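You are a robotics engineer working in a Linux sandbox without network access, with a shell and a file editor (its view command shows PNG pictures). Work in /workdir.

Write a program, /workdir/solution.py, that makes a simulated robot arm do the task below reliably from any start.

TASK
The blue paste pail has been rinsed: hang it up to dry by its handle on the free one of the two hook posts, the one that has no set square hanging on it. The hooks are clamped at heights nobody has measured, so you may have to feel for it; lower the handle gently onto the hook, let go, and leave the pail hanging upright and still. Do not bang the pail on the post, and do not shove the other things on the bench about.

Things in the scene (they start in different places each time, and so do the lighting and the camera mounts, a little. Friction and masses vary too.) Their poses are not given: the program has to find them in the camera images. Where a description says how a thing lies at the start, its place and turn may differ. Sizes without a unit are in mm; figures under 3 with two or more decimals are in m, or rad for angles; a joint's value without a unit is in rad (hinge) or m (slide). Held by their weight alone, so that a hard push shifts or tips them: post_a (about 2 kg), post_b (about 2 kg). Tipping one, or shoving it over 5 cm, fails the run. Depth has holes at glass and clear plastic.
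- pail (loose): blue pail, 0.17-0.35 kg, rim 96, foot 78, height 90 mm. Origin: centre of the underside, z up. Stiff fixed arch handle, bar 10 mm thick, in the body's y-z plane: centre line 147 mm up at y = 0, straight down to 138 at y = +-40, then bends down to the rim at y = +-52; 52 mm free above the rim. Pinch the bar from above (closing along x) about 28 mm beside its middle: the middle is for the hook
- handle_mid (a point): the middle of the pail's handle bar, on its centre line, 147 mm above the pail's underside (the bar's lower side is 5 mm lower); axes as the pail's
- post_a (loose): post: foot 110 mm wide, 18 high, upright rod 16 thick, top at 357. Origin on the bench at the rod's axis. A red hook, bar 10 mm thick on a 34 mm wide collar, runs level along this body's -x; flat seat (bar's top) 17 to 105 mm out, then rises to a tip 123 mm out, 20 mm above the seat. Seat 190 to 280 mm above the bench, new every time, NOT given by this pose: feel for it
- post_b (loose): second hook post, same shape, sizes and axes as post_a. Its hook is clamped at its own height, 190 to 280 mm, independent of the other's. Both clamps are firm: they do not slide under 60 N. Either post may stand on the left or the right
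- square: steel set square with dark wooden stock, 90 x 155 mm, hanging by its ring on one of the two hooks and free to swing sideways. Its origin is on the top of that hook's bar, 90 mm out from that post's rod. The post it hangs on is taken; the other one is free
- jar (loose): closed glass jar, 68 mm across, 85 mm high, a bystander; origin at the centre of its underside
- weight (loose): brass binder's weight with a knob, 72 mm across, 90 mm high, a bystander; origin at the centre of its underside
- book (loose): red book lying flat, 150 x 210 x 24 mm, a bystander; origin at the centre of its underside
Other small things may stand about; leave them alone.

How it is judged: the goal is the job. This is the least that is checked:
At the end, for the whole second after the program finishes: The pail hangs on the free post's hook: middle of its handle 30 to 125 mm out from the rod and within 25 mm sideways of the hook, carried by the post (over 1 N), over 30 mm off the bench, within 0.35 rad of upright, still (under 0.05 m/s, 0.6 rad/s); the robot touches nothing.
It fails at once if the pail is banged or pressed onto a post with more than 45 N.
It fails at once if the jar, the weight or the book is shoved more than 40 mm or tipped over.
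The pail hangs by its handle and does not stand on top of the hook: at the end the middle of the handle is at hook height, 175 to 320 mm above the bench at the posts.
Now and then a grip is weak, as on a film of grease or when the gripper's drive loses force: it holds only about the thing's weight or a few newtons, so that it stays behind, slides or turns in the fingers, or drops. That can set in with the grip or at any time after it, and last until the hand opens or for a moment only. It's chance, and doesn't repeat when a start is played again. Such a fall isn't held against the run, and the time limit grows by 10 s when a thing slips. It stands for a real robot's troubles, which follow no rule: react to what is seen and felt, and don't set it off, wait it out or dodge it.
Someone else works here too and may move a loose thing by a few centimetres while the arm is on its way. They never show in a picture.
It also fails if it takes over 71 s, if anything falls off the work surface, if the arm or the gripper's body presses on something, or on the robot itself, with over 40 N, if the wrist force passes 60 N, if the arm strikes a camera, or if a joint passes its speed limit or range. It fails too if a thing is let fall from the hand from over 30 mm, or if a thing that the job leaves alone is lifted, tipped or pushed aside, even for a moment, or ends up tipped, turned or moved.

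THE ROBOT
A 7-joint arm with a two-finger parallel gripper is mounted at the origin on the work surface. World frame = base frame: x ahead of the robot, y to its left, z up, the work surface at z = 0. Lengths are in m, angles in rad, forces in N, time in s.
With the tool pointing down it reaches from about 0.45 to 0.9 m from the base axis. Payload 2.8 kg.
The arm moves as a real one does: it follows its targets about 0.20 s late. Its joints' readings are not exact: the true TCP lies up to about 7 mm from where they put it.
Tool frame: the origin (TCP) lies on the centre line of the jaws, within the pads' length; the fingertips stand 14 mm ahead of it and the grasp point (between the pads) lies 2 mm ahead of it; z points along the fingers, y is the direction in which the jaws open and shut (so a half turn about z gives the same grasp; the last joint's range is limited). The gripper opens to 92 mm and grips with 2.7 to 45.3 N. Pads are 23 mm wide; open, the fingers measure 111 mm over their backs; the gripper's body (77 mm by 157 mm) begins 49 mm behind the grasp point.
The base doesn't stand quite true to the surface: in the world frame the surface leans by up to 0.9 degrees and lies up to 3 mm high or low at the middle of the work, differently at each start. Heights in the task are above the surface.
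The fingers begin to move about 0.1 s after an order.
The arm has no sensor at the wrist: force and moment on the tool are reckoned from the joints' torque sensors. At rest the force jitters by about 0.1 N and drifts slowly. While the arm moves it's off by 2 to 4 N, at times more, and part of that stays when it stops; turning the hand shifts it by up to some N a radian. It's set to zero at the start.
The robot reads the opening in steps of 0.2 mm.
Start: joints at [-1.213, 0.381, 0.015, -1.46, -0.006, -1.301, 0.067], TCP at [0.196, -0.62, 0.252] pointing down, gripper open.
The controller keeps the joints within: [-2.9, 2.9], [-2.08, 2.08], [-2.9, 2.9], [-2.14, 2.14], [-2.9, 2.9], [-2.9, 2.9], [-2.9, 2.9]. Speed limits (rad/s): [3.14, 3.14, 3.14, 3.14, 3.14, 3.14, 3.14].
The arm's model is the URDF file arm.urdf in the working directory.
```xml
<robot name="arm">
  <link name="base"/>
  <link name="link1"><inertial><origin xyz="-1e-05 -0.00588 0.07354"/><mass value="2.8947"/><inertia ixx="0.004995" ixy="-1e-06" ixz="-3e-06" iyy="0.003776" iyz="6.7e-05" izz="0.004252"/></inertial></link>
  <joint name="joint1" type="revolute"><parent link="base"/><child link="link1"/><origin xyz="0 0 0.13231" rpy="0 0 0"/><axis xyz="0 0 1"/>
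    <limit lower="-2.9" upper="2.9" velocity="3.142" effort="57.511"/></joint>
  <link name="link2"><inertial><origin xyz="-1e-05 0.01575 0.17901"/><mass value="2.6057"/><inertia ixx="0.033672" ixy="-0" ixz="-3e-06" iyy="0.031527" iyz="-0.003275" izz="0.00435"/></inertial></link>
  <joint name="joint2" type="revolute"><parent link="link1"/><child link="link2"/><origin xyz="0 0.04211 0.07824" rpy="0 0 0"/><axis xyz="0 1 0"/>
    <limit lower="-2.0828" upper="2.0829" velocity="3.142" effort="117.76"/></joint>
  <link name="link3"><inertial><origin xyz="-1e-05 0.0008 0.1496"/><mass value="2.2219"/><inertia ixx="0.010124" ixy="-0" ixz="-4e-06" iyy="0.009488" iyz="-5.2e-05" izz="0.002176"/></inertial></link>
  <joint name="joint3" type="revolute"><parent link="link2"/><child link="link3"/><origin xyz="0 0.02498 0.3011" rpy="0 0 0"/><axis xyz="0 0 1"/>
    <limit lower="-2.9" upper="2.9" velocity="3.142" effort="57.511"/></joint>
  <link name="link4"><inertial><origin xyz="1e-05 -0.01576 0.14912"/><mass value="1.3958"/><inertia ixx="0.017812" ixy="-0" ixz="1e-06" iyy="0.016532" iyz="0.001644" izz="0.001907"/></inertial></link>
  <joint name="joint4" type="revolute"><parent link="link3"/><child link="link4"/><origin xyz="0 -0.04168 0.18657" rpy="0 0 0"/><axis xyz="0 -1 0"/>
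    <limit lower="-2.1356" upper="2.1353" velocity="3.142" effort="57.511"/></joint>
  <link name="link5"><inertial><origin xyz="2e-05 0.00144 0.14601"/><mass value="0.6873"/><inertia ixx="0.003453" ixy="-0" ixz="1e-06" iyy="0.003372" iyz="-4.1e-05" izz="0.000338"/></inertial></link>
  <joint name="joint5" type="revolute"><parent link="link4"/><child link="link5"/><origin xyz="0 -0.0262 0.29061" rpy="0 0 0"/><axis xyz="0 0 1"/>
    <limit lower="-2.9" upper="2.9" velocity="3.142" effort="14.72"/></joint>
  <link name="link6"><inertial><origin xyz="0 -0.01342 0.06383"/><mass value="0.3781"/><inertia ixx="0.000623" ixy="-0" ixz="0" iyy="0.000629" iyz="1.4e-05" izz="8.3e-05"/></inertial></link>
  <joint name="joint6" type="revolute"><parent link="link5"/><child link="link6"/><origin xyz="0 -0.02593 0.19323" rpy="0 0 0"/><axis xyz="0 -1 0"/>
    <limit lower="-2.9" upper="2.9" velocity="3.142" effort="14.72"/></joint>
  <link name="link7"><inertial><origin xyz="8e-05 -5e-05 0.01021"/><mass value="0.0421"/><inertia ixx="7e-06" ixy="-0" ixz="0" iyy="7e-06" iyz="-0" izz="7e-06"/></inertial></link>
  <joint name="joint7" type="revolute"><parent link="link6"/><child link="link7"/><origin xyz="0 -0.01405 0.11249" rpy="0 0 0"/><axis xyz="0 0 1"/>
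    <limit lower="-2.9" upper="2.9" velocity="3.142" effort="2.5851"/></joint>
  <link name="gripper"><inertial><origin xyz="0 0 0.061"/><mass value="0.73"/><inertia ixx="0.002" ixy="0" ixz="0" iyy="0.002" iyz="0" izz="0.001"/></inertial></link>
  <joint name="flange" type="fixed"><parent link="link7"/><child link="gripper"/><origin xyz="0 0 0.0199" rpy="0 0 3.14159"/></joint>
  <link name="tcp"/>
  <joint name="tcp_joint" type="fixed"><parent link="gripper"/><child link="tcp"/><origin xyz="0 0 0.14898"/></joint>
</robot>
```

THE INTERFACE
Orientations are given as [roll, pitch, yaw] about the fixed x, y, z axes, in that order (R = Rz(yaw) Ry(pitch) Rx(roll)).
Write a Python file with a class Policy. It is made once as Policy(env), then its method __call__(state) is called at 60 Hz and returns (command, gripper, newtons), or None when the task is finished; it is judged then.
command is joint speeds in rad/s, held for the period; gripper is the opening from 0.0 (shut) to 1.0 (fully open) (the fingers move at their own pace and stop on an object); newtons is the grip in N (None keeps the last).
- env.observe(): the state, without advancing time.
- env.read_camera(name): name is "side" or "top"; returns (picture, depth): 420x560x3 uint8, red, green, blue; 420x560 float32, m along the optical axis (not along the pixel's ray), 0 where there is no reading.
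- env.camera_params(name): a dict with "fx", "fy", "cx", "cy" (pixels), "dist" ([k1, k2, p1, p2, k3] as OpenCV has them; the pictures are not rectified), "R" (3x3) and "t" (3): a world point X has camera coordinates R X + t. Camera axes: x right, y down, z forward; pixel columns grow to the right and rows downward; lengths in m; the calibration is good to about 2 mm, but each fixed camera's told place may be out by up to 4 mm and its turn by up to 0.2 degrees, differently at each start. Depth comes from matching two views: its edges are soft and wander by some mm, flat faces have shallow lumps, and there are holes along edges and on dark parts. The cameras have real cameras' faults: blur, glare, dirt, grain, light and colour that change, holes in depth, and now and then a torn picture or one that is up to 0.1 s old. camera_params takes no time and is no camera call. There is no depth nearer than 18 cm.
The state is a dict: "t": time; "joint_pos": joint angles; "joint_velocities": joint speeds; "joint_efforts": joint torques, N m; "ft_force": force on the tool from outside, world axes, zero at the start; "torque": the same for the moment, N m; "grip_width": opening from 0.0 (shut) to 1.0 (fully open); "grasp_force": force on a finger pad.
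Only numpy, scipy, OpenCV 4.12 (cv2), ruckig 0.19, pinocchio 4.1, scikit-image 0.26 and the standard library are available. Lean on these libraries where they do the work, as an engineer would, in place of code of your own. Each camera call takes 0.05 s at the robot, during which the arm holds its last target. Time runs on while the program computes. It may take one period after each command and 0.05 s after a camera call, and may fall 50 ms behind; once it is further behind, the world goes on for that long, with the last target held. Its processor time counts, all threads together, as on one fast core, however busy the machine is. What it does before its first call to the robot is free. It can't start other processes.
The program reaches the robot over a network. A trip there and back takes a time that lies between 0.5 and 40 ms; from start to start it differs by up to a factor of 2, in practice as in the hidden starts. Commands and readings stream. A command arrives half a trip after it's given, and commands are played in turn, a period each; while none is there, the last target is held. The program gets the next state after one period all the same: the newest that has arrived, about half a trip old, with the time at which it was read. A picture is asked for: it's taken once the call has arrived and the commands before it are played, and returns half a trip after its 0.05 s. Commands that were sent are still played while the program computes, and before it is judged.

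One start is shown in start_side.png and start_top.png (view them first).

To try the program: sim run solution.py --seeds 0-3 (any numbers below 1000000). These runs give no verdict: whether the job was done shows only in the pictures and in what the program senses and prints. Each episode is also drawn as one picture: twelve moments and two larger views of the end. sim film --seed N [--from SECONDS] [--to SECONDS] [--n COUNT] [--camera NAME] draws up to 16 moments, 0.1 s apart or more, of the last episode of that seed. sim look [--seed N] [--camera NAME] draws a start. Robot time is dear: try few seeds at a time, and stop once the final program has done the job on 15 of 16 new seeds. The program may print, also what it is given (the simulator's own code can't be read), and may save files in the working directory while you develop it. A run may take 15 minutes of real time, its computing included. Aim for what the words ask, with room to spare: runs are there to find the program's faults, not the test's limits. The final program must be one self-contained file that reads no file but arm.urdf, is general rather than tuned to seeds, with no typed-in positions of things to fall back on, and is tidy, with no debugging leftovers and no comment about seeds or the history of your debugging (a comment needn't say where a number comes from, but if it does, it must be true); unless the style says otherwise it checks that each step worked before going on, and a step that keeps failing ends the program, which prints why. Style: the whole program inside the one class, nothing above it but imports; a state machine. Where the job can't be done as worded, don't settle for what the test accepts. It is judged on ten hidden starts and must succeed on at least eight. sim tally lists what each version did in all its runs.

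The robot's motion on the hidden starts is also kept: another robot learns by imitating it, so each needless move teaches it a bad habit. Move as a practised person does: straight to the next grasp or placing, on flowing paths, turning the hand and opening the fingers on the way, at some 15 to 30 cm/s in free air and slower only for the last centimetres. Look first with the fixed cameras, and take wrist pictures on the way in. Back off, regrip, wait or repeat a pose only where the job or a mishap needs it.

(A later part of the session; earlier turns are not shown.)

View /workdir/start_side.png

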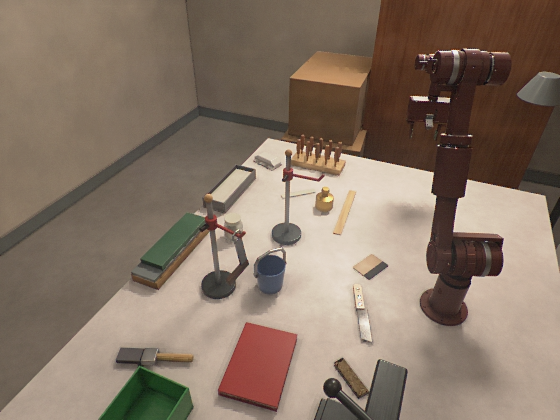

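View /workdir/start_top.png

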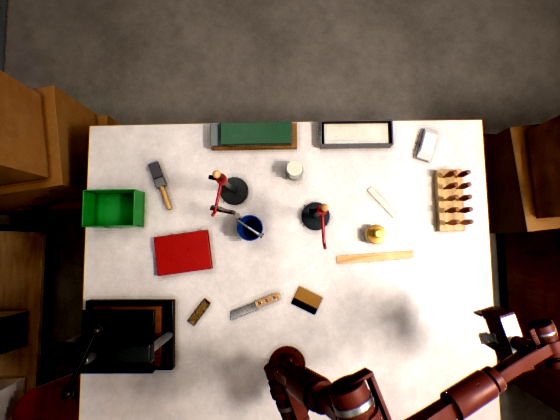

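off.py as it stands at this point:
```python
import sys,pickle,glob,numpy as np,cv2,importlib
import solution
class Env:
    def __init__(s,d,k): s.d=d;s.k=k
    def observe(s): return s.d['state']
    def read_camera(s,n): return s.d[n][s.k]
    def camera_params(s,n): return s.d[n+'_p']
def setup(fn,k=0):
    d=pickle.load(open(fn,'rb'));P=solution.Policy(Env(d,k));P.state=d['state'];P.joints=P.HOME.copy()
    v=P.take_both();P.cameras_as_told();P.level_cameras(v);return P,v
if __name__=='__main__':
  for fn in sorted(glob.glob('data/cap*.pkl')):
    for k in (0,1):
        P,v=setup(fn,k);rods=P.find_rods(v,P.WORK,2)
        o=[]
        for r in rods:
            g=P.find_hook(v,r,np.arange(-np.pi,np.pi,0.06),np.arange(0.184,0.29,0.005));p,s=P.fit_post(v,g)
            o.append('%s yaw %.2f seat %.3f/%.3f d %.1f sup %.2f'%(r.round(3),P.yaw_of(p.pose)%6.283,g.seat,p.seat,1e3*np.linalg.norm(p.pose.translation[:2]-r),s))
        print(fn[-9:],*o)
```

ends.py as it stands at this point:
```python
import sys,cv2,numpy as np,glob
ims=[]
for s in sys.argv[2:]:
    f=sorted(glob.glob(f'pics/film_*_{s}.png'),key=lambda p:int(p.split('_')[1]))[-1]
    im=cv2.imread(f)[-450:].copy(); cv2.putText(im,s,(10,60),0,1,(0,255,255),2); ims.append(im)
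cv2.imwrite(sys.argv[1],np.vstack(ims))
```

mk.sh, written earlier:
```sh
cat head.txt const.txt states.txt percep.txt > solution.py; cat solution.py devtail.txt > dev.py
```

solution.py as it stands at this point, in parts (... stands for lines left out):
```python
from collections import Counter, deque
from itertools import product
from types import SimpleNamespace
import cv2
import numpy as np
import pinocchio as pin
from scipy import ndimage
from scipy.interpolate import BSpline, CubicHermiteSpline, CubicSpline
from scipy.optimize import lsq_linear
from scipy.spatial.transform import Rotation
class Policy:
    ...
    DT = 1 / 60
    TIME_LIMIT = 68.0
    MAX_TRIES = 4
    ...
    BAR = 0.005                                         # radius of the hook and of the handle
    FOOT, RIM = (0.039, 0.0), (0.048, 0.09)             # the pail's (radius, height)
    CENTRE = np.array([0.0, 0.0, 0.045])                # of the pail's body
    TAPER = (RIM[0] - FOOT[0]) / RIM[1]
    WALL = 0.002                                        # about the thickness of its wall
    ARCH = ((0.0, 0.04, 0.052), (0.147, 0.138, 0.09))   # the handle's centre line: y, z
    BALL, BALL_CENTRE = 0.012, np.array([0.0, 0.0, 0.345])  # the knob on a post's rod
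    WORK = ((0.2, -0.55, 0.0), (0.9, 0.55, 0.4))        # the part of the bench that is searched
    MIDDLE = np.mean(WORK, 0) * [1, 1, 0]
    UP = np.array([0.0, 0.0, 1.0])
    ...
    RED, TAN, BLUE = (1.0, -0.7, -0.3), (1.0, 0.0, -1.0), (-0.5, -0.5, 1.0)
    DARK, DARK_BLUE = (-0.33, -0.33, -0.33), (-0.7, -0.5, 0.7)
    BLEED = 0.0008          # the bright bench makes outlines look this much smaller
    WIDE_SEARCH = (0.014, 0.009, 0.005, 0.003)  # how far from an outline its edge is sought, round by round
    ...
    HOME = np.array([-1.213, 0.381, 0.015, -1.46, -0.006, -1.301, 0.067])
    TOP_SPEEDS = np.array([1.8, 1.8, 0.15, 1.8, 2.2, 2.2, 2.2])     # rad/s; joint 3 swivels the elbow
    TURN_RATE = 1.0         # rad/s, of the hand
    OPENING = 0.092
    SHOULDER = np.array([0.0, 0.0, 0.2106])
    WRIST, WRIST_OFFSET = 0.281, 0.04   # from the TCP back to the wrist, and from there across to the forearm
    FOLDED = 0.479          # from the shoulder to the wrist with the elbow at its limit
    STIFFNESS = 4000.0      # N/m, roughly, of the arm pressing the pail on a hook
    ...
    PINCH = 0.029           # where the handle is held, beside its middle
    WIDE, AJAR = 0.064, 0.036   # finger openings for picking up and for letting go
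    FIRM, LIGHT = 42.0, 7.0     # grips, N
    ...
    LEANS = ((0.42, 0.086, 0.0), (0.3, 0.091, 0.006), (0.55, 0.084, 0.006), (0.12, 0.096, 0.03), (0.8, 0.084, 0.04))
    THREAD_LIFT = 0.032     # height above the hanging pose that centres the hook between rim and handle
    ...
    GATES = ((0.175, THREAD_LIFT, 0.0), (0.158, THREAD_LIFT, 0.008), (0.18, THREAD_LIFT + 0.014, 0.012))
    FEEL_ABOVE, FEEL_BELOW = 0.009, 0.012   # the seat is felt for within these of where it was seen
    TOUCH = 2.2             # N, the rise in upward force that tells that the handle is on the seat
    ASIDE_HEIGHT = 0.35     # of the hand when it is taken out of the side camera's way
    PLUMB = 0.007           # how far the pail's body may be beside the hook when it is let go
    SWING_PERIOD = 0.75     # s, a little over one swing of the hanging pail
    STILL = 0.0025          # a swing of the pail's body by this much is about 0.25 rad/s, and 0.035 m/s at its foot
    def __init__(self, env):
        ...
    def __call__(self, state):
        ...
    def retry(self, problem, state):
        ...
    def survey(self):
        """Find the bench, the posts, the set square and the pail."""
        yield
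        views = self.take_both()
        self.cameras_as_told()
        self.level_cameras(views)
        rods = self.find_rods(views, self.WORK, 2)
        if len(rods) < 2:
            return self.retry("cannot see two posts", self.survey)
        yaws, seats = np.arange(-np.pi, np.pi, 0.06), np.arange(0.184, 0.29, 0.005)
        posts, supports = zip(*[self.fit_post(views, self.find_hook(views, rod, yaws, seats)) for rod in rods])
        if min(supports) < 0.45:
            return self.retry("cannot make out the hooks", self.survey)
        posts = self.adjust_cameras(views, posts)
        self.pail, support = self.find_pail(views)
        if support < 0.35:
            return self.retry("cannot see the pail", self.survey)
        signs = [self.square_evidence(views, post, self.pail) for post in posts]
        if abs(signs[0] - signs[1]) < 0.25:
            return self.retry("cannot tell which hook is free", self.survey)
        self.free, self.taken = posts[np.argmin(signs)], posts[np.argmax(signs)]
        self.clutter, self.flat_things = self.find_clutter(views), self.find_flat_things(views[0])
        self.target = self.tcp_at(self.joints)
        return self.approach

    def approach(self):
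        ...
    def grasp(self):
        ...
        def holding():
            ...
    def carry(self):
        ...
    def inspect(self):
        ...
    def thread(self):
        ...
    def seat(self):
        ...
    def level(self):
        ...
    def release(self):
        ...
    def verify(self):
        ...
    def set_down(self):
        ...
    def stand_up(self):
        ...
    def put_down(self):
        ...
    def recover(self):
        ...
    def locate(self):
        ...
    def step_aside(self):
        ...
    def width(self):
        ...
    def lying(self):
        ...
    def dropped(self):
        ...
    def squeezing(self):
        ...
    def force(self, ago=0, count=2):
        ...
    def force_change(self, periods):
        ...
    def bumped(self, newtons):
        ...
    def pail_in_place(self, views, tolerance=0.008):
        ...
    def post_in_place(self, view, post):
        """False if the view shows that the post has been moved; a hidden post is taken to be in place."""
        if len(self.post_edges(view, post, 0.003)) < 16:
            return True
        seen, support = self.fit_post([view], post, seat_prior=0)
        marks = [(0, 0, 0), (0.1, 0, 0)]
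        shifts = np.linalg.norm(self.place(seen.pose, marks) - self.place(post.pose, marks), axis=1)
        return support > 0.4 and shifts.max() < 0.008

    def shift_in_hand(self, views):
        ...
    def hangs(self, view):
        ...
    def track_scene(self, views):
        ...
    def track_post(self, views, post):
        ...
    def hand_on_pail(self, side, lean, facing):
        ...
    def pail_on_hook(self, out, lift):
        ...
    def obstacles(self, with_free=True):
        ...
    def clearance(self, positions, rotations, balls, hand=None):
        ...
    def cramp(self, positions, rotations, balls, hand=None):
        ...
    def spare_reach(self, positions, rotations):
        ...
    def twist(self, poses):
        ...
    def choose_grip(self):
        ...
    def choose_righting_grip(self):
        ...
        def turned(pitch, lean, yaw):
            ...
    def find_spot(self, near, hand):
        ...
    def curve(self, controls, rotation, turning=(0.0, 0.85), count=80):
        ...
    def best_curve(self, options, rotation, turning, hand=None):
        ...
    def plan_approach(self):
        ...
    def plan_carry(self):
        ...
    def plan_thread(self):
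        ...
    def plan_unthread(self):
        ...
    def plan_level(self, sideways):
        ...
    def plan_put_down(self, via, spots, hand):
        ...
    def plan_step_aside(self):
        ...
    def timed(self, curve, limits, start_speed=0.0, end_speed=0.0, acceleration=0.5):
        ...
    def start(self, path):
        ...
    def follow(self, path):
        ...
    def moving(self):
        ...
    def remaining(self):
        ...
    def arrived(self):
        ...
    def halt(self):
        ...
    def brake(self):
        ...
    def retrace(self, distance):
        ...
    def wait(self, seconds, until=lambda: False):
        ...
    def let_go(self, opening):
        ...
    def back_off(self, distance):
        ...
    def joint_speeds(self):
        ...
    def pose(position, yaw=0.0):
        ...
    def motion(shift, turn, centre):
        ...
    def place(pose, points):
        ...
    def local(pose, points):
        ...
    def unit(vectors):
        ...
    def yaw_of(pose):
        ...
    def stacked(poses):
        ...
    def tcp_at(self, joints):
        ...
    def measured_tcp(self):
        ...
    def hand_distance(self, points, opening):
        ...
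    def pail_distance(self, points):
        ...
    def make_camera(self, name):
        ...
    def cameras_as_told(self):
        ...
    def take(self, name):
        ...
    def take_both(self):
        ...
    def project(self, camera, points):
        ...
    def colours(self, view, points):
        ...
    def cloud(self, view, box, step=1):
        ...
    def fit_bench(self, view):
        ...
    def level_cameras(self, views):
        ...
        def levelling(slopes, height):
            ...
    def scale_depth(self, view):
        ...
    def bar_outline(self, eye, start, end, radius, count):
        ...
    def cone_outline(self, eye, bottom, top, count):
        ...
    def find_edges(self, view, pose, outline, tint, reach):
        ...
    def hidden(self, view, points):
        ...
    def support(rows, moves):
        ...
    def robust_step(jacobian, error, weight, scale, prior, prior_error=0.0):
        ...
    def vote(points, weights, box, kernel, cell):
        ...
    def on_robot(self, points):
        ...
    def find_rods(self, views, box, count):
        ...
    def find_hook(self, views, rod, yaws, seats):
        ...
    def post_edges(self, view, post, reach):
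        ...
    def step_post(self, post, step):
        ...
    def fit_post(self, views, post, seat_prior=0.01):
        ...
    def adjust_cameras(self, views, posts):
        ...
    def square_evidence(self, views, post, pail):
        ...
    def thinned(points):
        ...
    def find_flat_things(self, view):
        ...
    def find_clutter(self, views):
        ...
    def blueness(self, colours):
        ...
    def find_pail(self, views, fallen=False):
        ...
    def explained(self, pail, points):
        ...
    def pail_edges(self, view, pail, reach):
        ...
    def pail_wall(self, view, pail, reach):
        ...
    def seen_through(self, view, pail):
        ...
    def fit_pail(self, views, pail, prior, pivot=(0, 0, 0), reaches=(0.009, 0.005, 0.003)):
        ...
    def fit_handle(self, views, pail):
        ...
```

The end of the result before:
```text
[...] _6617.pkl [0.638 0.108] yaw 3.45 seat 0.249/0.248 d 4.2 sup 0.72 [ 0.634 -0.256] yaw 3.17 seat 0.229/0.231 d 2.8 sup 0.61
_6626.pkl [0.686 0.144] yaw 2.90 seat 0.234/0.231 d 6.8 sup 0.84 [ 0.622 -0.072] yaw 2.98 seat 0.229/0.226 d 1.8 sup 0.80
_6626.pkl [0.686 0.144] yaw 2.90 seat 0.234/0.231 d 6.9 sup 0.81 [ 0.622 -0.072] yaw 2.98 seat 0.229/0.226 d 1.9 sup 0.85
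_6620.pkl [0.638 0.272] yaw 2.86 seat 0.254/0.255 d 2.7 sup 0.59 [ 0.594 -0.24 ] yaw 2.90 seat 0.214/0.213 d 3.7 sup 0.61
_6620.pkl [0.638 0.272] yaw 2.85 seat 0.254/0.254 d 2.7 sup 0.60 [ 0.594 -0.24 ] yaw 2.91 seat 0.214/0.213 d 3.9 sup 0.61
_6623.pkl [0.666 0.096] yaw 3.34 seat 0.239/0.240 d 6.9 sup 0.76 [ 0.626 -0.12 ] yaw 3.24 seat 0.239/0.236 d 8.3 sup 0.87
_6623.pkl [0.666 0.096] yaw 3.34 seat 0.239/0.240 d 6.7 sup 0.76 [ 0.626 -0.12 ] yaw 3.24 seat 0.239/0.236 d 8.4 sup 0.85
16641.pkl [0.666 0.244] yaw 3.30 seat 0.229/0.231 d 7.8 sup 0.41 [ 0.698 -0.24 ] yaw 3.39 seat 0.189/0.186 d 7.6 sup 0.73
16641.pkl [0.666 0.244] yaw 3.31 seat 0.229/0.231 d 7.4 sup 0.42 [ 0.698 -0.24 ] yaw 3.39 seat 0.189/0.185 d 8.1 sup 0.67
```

```bash
cd /workdir && cat > off2.py <<'E'
from off import *
from types import SimpleNamespace as NS
R=[]
for fn in sorted(glob.glob('data/cap*.pkl')):
    for k in (0,1):
        P,v=setup(fn,k);rods=P.find_rods(v,P.WORK,2)
        ps,s0=zip(*[P.fit_post(v,P.find_hook(v,r,np.arange(-np.pi,np.pi,0.06),np.arange(0.184,0.29,0.005))) for r in rods])
        ps=P.adjust_cameras(v,ps)
        s1=[P.fit_post(v,p)[1] for p in ps]
        sv=[P.fit_post([v[1]],p,seat_prior=0)[1] for p in ps]
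        wrong=[P.fit_post(v,P.step_post(p,st))[1] for p in ps for st in ([0,0,0.6,0],[0,0,0,0.03],[0.04,0,0,0])]
        pail,sp=P.find_pail(v); sg=[P.square_evidence(v,p,pail) for p in ps]
        R.append([min(s0),min(s1),min(sv),max(wrong[0::3]),max(wrong[1::3]),max(wrong[2::3]),sp,abs(sg[0]-sg[1])])
R=np.array(R);np.set_printoptions(precision=2,suppress=True)
print('pre post side wrongyaw wrongseat wrongpos pail square');print(R[-2:]);print(np.percentile(R,[0,5,25,50,75,100],axis=0))
im=[]
for vw in v:
    I=cv2.resize(vw.picture[...,::-1],None,fx=5,fy=5,interpolation=cv2.INTER_CUBIC)
    for p in ps:
        r=P.post_edges(vw,p,0.003);u,w=P.project(vw.camera,r[:,:3])
        for a,b,row in zip(u,w,r): cv2.circle(I,(int(a*5+2),int(b*5+2)),2,(0,255,0) if row[7]>.2 and abs(row[6])<.002 else (255,0,255),-1)
        u,w=P.project(vw.camera,P.place(p.pose,[[0.03,0,0.18]]));x,y=int(u[0]*5),int(w[0]*5)
        im.append(I[y-330:y+330,x-200:x+200].copy())
cv2.imwrite('v.png',np.hstack(im))
E
python3 off2.py
```

View /workdir/v.png

```text
pre post side wrongyaw wrongseat wrongpos pail square
[[0.41 0.81 0.8  0.53 0.71 0.32 0.58 0.95]
 [0.42 0.84 0.81 0.56 0.68 0.31 0.6  0.89]]
[[0.41 0.7  0.65 0.44 0.6  0.21 0.56 0.67]
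 [0.52 0.74 0.74 0.46 0.62 0.25 0.59 0.72]
 [0.59 0.8  0.79 0.51 0.66 0.28 0.75 0.83]
 [0.67 0.84 0.83 0.53 0.68 0.3  0.84 0.87]
 [0.71 0.87 0.89 0.55 0.72 0.32 0.86 0.9 ]
 [0.83 0.91 0.95 0.57 0.96 0.35 0.96 0.95]]
```

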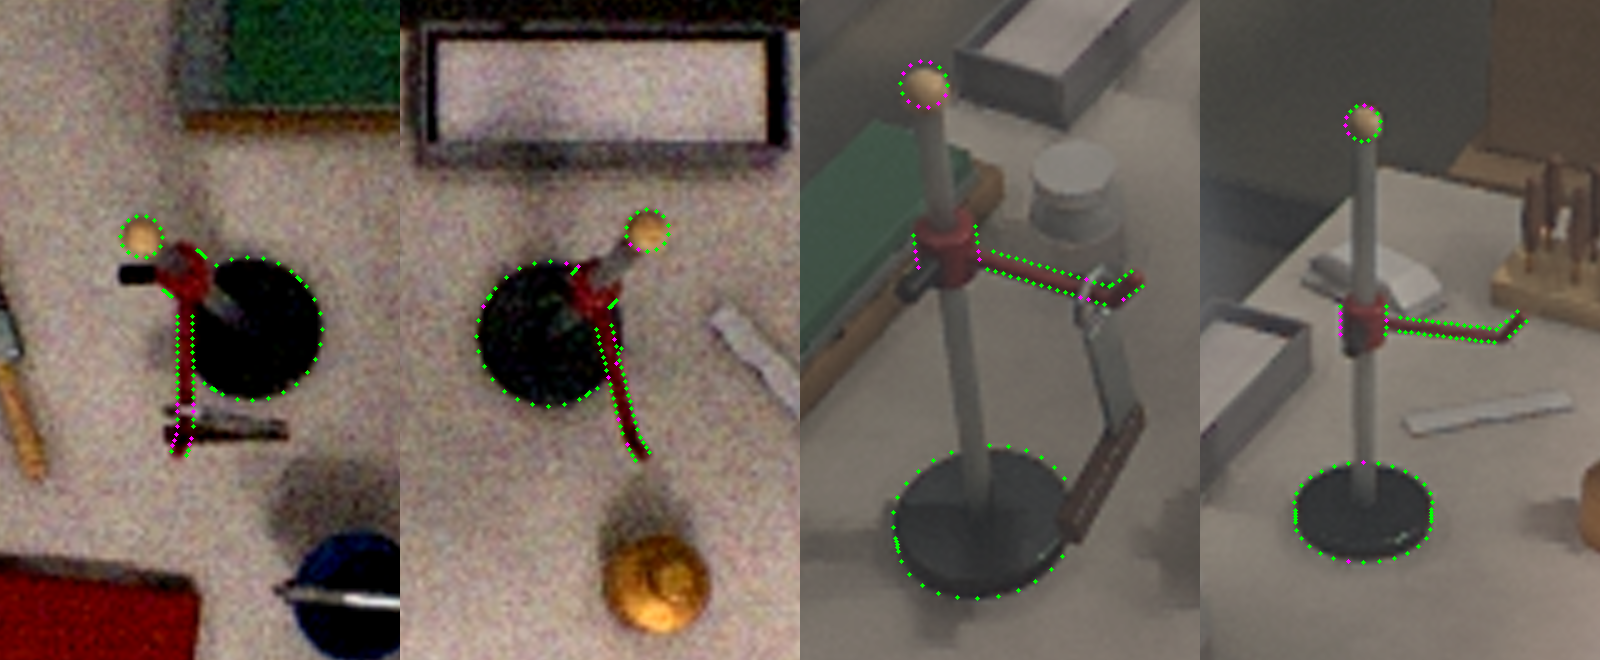

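```bash
cd /workdir && python3 - <<'E'
s=open('solution.py').read()
old='''        posts, supports = zip(*[self.fit_post(views, self.find_hook(views, rod, yaws, seats)) for rod in rods])
        if min(supports) < 0.45:
            return self.retry("cannot make out the hooks", self.survey)
        posts = self.adjust_cameras(views, posts)
'''
new='''        posts = [self.fit_post(views, self.find_hook(views, rod, yaws, seats))[0] for rod in rods]
        posts = self.adjust_cameras(views, posts)
        if min(self.fit_post(views, post)[1] for post in posts) < 0.55:
            return self.retry("cannot make out the hooks", self.survey)
'''
assert old in s
open('solution.py','w').write(s.replace(old,new))
E
sh mk.sh; rm -f logs/*; cat >> dev.py <<'E'
_Q=Policy
class Policy(_Q):
    def post_in_place(s,view,post):
        r=super().post_in_place(view,post); n=len(s.post_edges(view,post,0.003))
        if n>=16:
            seen,sup=s.fit_post([view],post,seat_prior=0); m=[(0,0,0),(0.1,0,0)]
            print('%.1f'%s.state['t'],post is s.free,r,n,'sup %.2f'%sup,np.round(1e3*np.linalg.norm(s.place(seen.pose,m)-s.place(post.pose,m),axis=1),1))
        else: print('hidden',n)
        return r
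E
sim run dev.py --seeds 400 2>&1 | grep -v drawn;  sim run dev.py --seeds 405 2>&1 | grep -v drawn
```

```text
seed 400: ran (12.17 s, 0.26 s of it while the program computed)
  peaks (forces smoothed over 0.04 s; joint_speed as a share of its limit): {'wrist_N': 3.62, 'joint_speed': 0.45}
  printed:
    3.1 True True 31 sup 0.76 [0.7 4.9]
    3.1 False True 91 sup 0.90 [0.1 0.5]
    4.3 True True 71 sup 0.90 [1.2 0.3]
    4.3 False True 92 sup 0.89 [0.1 0.5]
    6.1 True True 102 sup 0.83 [0.7 0.1]
    8.9 True True 49 sup 0.85 [0.8 1.5]
    10.7 s: the pail hangs 86 mm from the rod and swings by 0.8 mm.
    logs/1799223966_16915.pkl [(0.02, 'approach'), (4.28, 'grasp'), (4.63, 'carry'), (6.13, 'thread'), (7.71, 'seat'), (8.89, 'release'), (9.89, 'verify'), (10.65, 'END')]
1 run
seed 405: ran (13.23 s, 0.23 s of it while the program computed)
  peaks (forces smoothed over 0.04 s; joint_speed as a share of its limit): {'wrist_N': 3.97, 'joint_speed': 0.19}
  printed:
    3.3 True True 93 sup 0.87 [0.6 0.6]
    3.3 False True 91 sup 0.82 [1.1 0.5]
    4.5 True True 72 sup 0.89 [0.7 0.5]
    4.5 False True 91 sup 0.81 [0.9 0.4]
    7.6 True True 102 sup 0.89 [0.6 0.8]
    9.9 True True 100 sup 0.80 [0.7 1.6]
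    11.7 s: the pail hangs 87 mm from the rod and swings by 0.7 mm.
    logs/1799224001_18476.pkl [(0.02, 'approach'), (4.43, 'grasp'), (4.79, 'carry'), (7.59, 'thread'), (8.96, 'seat'), (9.94, 'release'), (10.94, 'verify'), (11.71, 'END')]
1 run
```

```bash
cd /workdir && python3 - <<'E'
s=open('solution.py').read()
s=s.replace('''a hidden post is taken to be in place."""
        if len(self.post_edges(view, post, 0.003)) < 16:''','''a mostly hidden post is taken to be in place."""
        if len(self.post_edges(view, post, 0.003)) < 40:''')
open('solution.py','w').write(s)
E
grep -n -A2 "mostly hidden" solution.py; awk 'length>120' solution.py; sim run solution.py --seeds 500-503 2>&1 | grep -v drawn; python3 ends.py e.png 500 501 502 503
```

View /workdir/e.png

```text
389:        """False if the view shows that the post has been moved; a mostly hidden post is taken to be in place."""
390-        if len(self.post_edges(view, post, 0.003)) < 40:
391-            return True
seed 500: ran (12.98 s, 0.18 s of it while the program computed)
  peaks (forces smoothed over 0.04 s; joint_speed as a share of its limit): {'wrist_N': 2.7, 'joint_speed': 0.18}
  printed:
    11.7 s: the pail hangs 86 mm from the rod and swings by 1.6 mm.
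seed 501: ran (15.32 s, 0.23 s of it while the program computed)
  peaks (forces smoothed over 0.04 s; joint_speed as a share of its limit): {'wrist_N': 3.07, 'joint_speed': 0.16}
  printed:
    14.0 s: the pail hangs 88 mm from the rod and swings by 2.5 mm.
seed 502: ran (13.13 s, 0.23 s of it while the program computed)
  peaks (forces smoothed over 0.04 s; joint_speed as a share of its limit): {'wrist_N': 2.91, 'joint_speed': 0.23}
  printed:
    11.8 s: the pail hangs 84 mm from the rod and swings by 1.4 mm.
seed 503: ran (13.79 s, 0.27 s of it while the program computed)
  peaks (forces smoothed over 0.04 s; joint_speed as a share of its limit): {'wrist_N': 3.25, 'joint_speed': 0.35}
  printed:
    12.5 s: the pail hangs 87 mm from the rod and swings by 1.0 mm.
4 run
```

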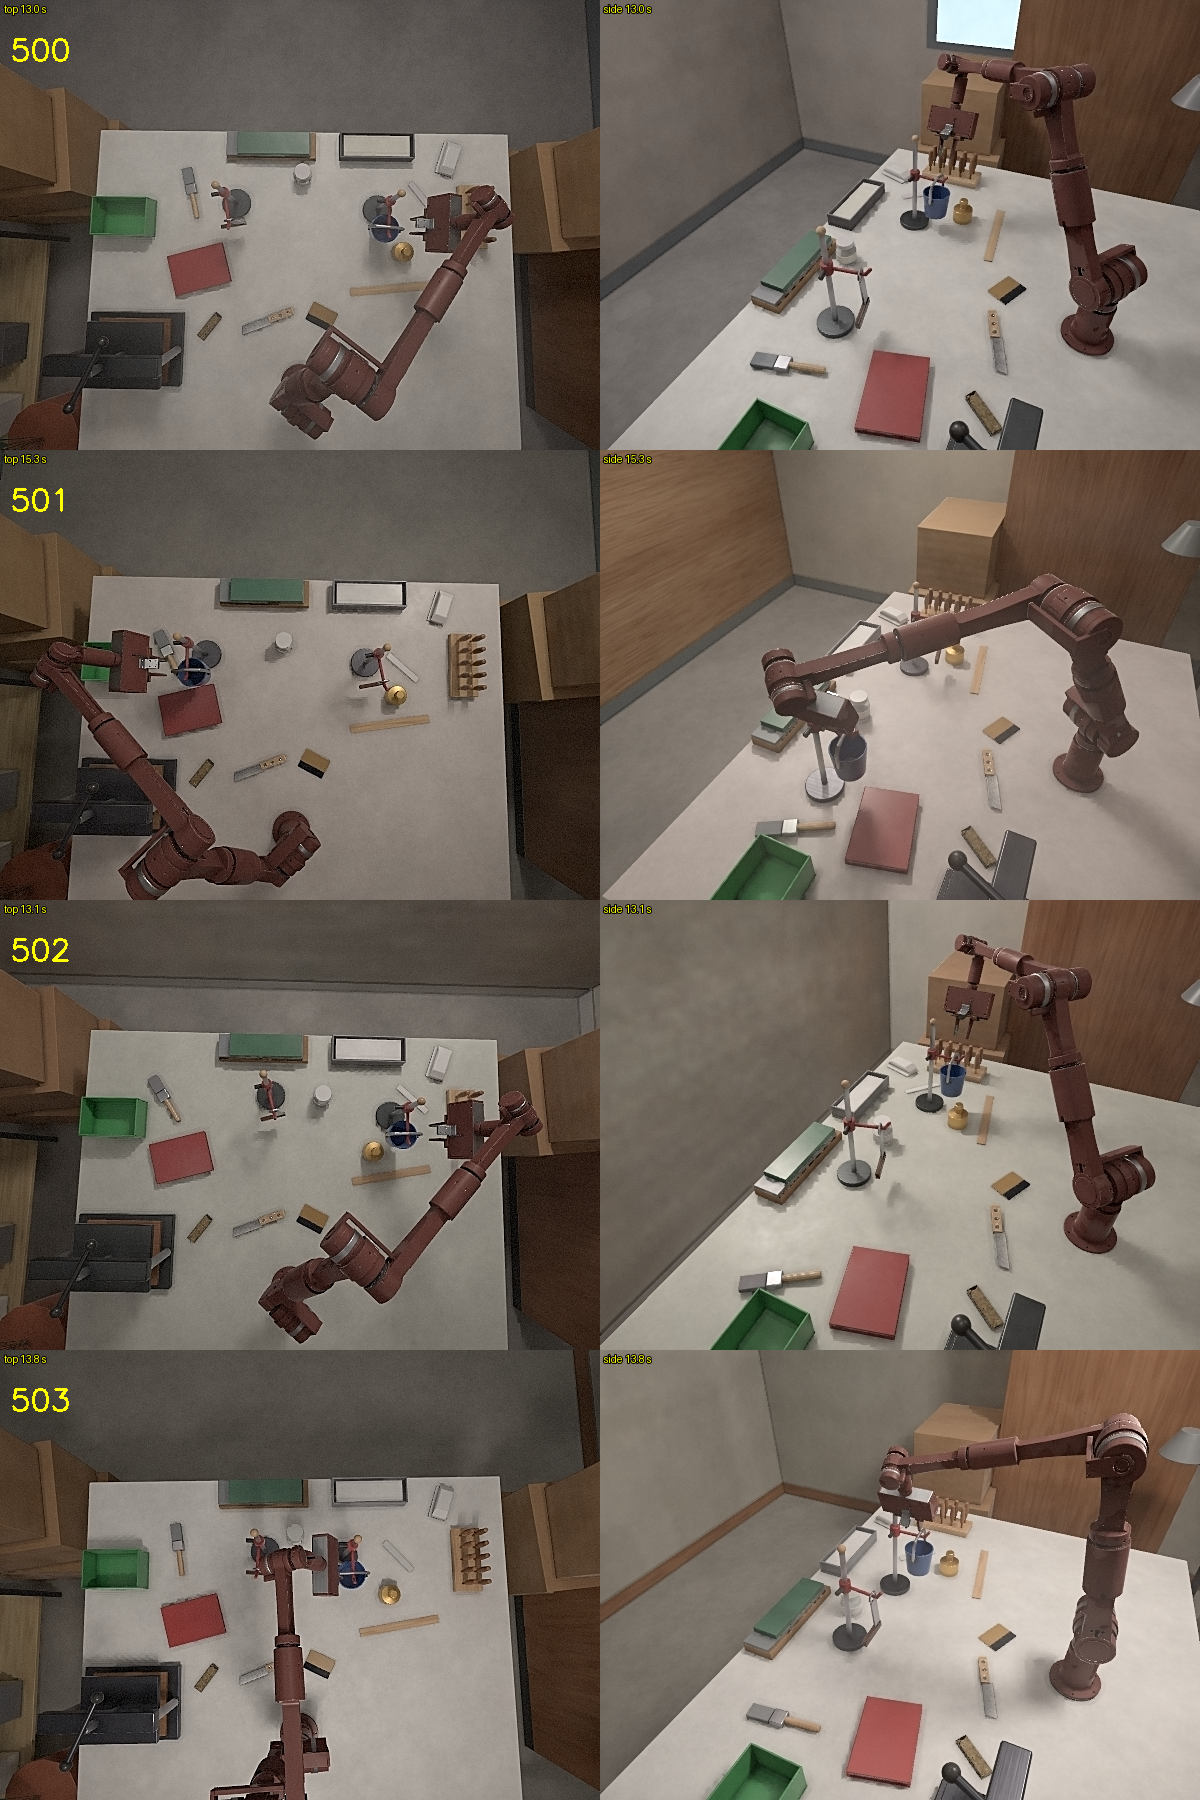

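```bash
cd /workdir && sim run solution.py --seeds 504-507 2>&1 | grep -v drawn; python3 ends.py e.png 504 505 506 507
```

View /workdir/e.png

```text
seed 504: ran (13.17 s, 0.19 s of it while the program computed)
  peaks (forces smoothed over 0.04 s; joint_speed as a share of its limit): {'wrist_N': 3.34, 'joint_speed': 0.34}
  printed:
    11.9 s: the pail hangs 83 mm from the rod and swings by 1.1 mm.
seed 505: ran (12.84 s, 0.17 s of it while the program computed)
  peaks (forces smoothed over 0.04 s; joint_speed as a share of its limit): {'wrist_N': 4.05, 'joint_speed': 0.3}
  printed:
    11.5 s: the pail hangs 83 mm from the rod and swings by 0.6 mm.
seed 506: ran (12.46 s, 0.17 s of it while the program computed)
  peaks (forces smoothed over 0.04 s; joint_speed as a share of its limit): {'wrist_N': 4.15, 'joint_speed': 0.41}
  printed:
    11.2 s: the pail hangs 84 mm from the rod and swings by 0.9 mm.
seed 507: ran (13.34 s, 0.19 s of it while the program computed)
  peaks (forces smoothed over 0.04 s; joint_speed as a share of its limit): {'wrist_N': 3.74, 'joint_speed': 0.38}
  printed:
    12.0 s: the pail hangs 86 mm from the rod and swings by 0.8 mm.
4 run
```

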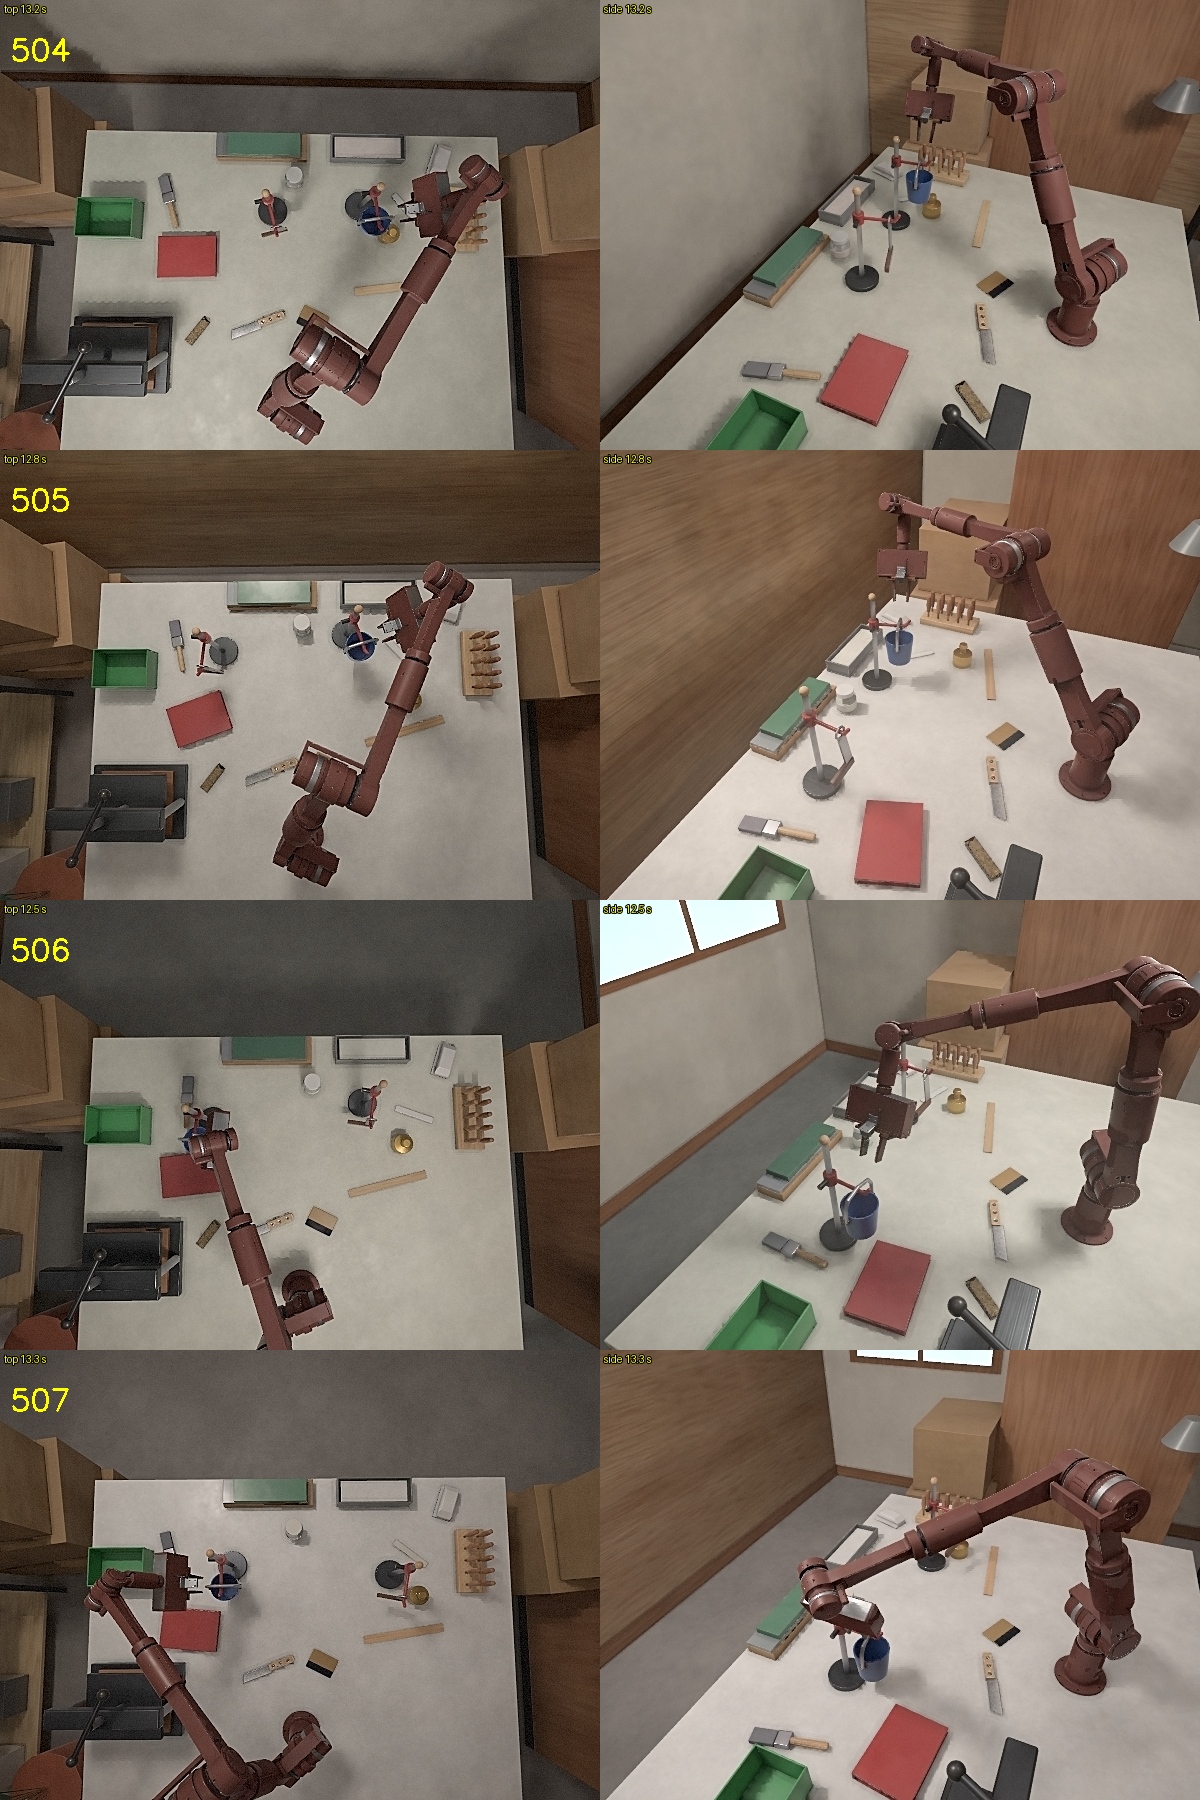

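```bash
cd /workdir && sim run solution.py --seeds 508-511 2>&1 | grep -v drawn; python3 ends.py e.png 508 509 510 511
```

View /workdir/e.png

```text
seed 508: ran (12.32 s, 0.18 s of it while the program computed)
  peaks (forces smoothed over 0.04 s; joint_speed as a share of its limit): {'wrist_N': 3.65, 'joint_speed': 0.21}
  printed:
    11.0 s: the pail hangs 86 mm from the rod and swings by 0.9 mm.
seed 509: ran (13.92 s, 0.17 s of it while the program computed)
  peaks (forces smoothed over 0.04 s; joint_speed as a share of its limit): {'wrist_N': 4.05, 'joint_speed': 0.22}
  printed:
    10.2 s: the pail is not plumb on the hook
    12.6 s: the pail hangs 86 mm from the rod and swings by 0.9 mm.
seed 510: ran (14.19 s, 1.23 s of it while the program computed)
  peaks (forces smoothed over 0.04 s; joint_speed as a share of its limit): {'wrist_N': 6.81, 'joint_speed': 0.24}
  printed:
    4.5 s: something has been moved
    7.6 s: missed the pail
    7.9 s: cannot see the pail at rest on the bench
    10.1 s: cannot see the pail at rest on the bench
    11.4 s: cannot see the pail at rest on the bench
    Giving up: cannot see the pail at rest on the bench, 4 times.
seed 511: ran (12.55 s, 0.19 s of it while the program computed)
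  peaks (forces smoothed over 0.04 s; joint_speed as a share of its limit): {'wrist_N': 2.56, 'joint_speed': 0.31}
  printed:
    11.2 s: the pail hangs 83 mm from the rod and swings by 1.0 mm.
4 run
```

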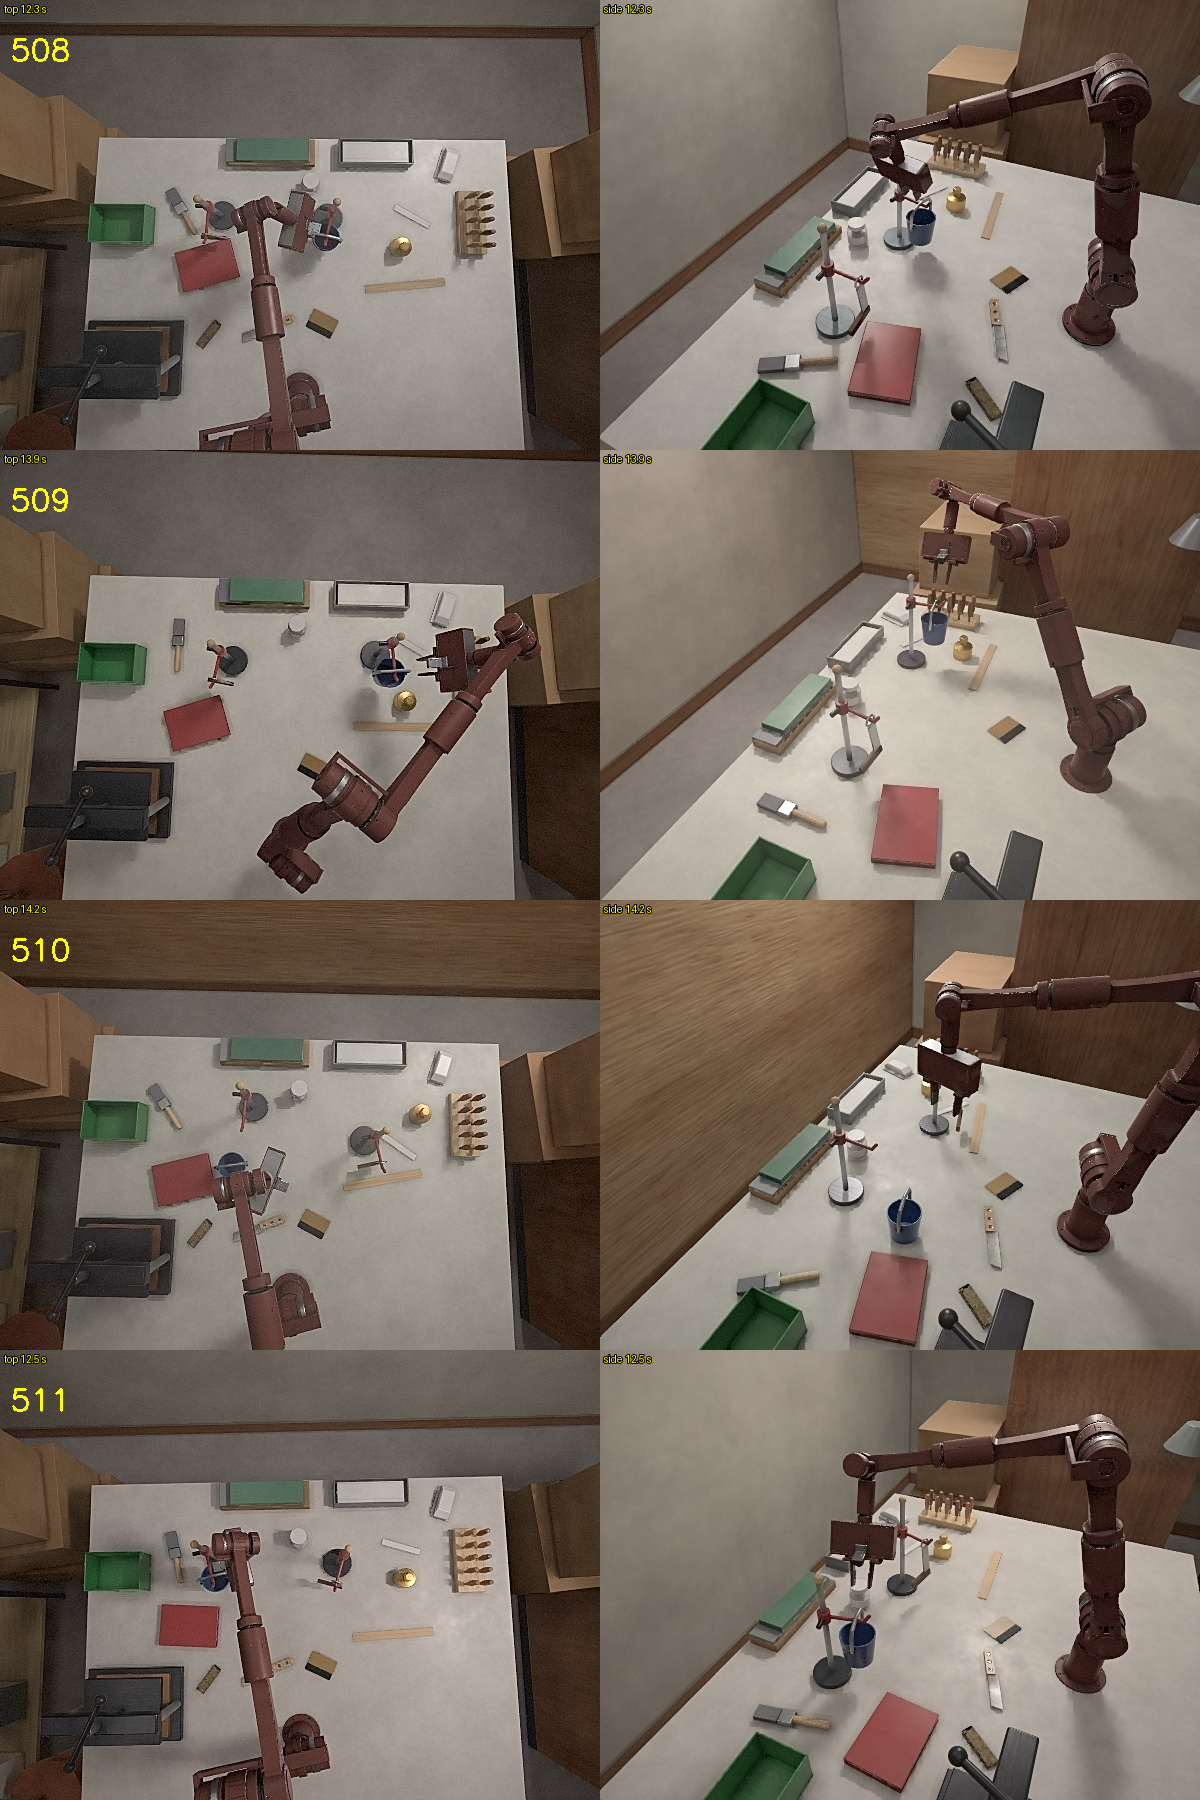

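```bash
cd /workdir && sim film --seed 510 --from 0 --to 9 --n 16 --camera side; sh mk.sh; rm -f logs/*; sim run dev.py --seeds 510 2>&1 | grep -v drawn; awk '/def blueness/,/def pail_edges/' solution.py
```

View /workdir/pics/part_6_510.png

```text
picture: /workdir/pics/part_6_510.png
seed 510: ran (12.72 s, 0.61 s of it while the program computed)
  peaks (forces smoothed over 0.04 s; joint_speed as a share of its limit): {'wrist_N': 3.54, 'joint_speed': 0.29}
  printed:
    11.1 s: the pail hangs 88 mm from the rod and swings by 2.0 mm.
    logs/1799224205_8304.pkl [(0.02, 'approach'), (5.53, 'grasp'), (5.9, 'carry'), (7.15, 'thread'), (8.7, 'seat'), (9.33, 'release'), (10.34, 'verify'), (11.12, 'END')]
1 run
    def blueness(self, colours):
        return np.clip((colours @ np.array(self.BLUE)) / (colours.mean(-1) + 0.1) / 0.3, 0, 1)

    def find_pail(self, views, fallen=False):
        """The pail on the bench, and the support for it. If `fallen`, it may be on the book or on its side."""
        box = ((*self.WORK[0][:2], 0.03), (*self.WORK[1][:2], self.RIM[1]))
        points, colours = map(np.vstack, zip(*[self.cloud(view, box) for view in views]))
        blue = self.blueness(colours)
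        score, cells = self.vote(points, 0.1 + blue, box, lambda r: np.exp(-((r - 0.044) / 0.007) ** 2), 0.004)
        centre = cells[np.unravel_index(score.argmax(), score.shape)]
        fits = [self.fit_pail(views, self.pose([*centre, 0]), (0.02, 0.02, 0, 0, 0, 0))]
        if fallen and fits[0][1] < 0.7:
            fits.append(self.fit_pail(views, self.pose([*centre, 0.02]), (0.02, 0.02, 0.005, 0.03, 0.03, 0)))
            score, cells = self.vote(points, blue, box, lambda r: 1.0 * (r < 0.05), 0.004)
            centre = cells[np.unravel_index(score.argmax(), score.shape)]
            on_side = self.motion(0, (0, np.pi / 2 - self.TAPER, 0), np.zeros(3)) * self.pose(-self.CENTRE)
            guesses = [self.pose([*centre, 0.044], yaw) * on_side for yaw in np.arange(12) * np.pi / 6]
            loose = (0.03, 0.03, 0.002, 0.01, 0.01, 0.5)
            lying = [self.fit_pail(views, guess, loose, self.CENTRE, (0.025, 0.016, 0.009, 0.005)) for guess in guesses]
            fits.append(self.fit_pail(views, max(lying, key=lambda fit: fit[1])[0], loose, self.CENTRE))
        pail, support = max(fits, key=lambda fit: fit[1] * self.explained(fit[0], points[blue > 0.5]) ** 2)
        return self.fit_handle(views, pail), support

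    def explained(self, pail, points):
        """The share of the points near the pail that lie on its wall or its bottom."""
        p = self.local(pail, points[np.linalg.norm(points - self.place(pail, self.CENTRE), axis=1) < 0.1])
        off_wall = np.hypot(p[:, 0], p[:, 1]) - self.FOOT[0] - self.TAPER * p[:, 2]
        on_pail = (np.minimum(np.abs(off_wall), np.abs(p[:, 2])) < 0.005) & (self.pail_distance(p) < 0.005)
        return on_pail.sum() / (len(p) + 1)

    def pail_edges(self, view, pail, reach):
```

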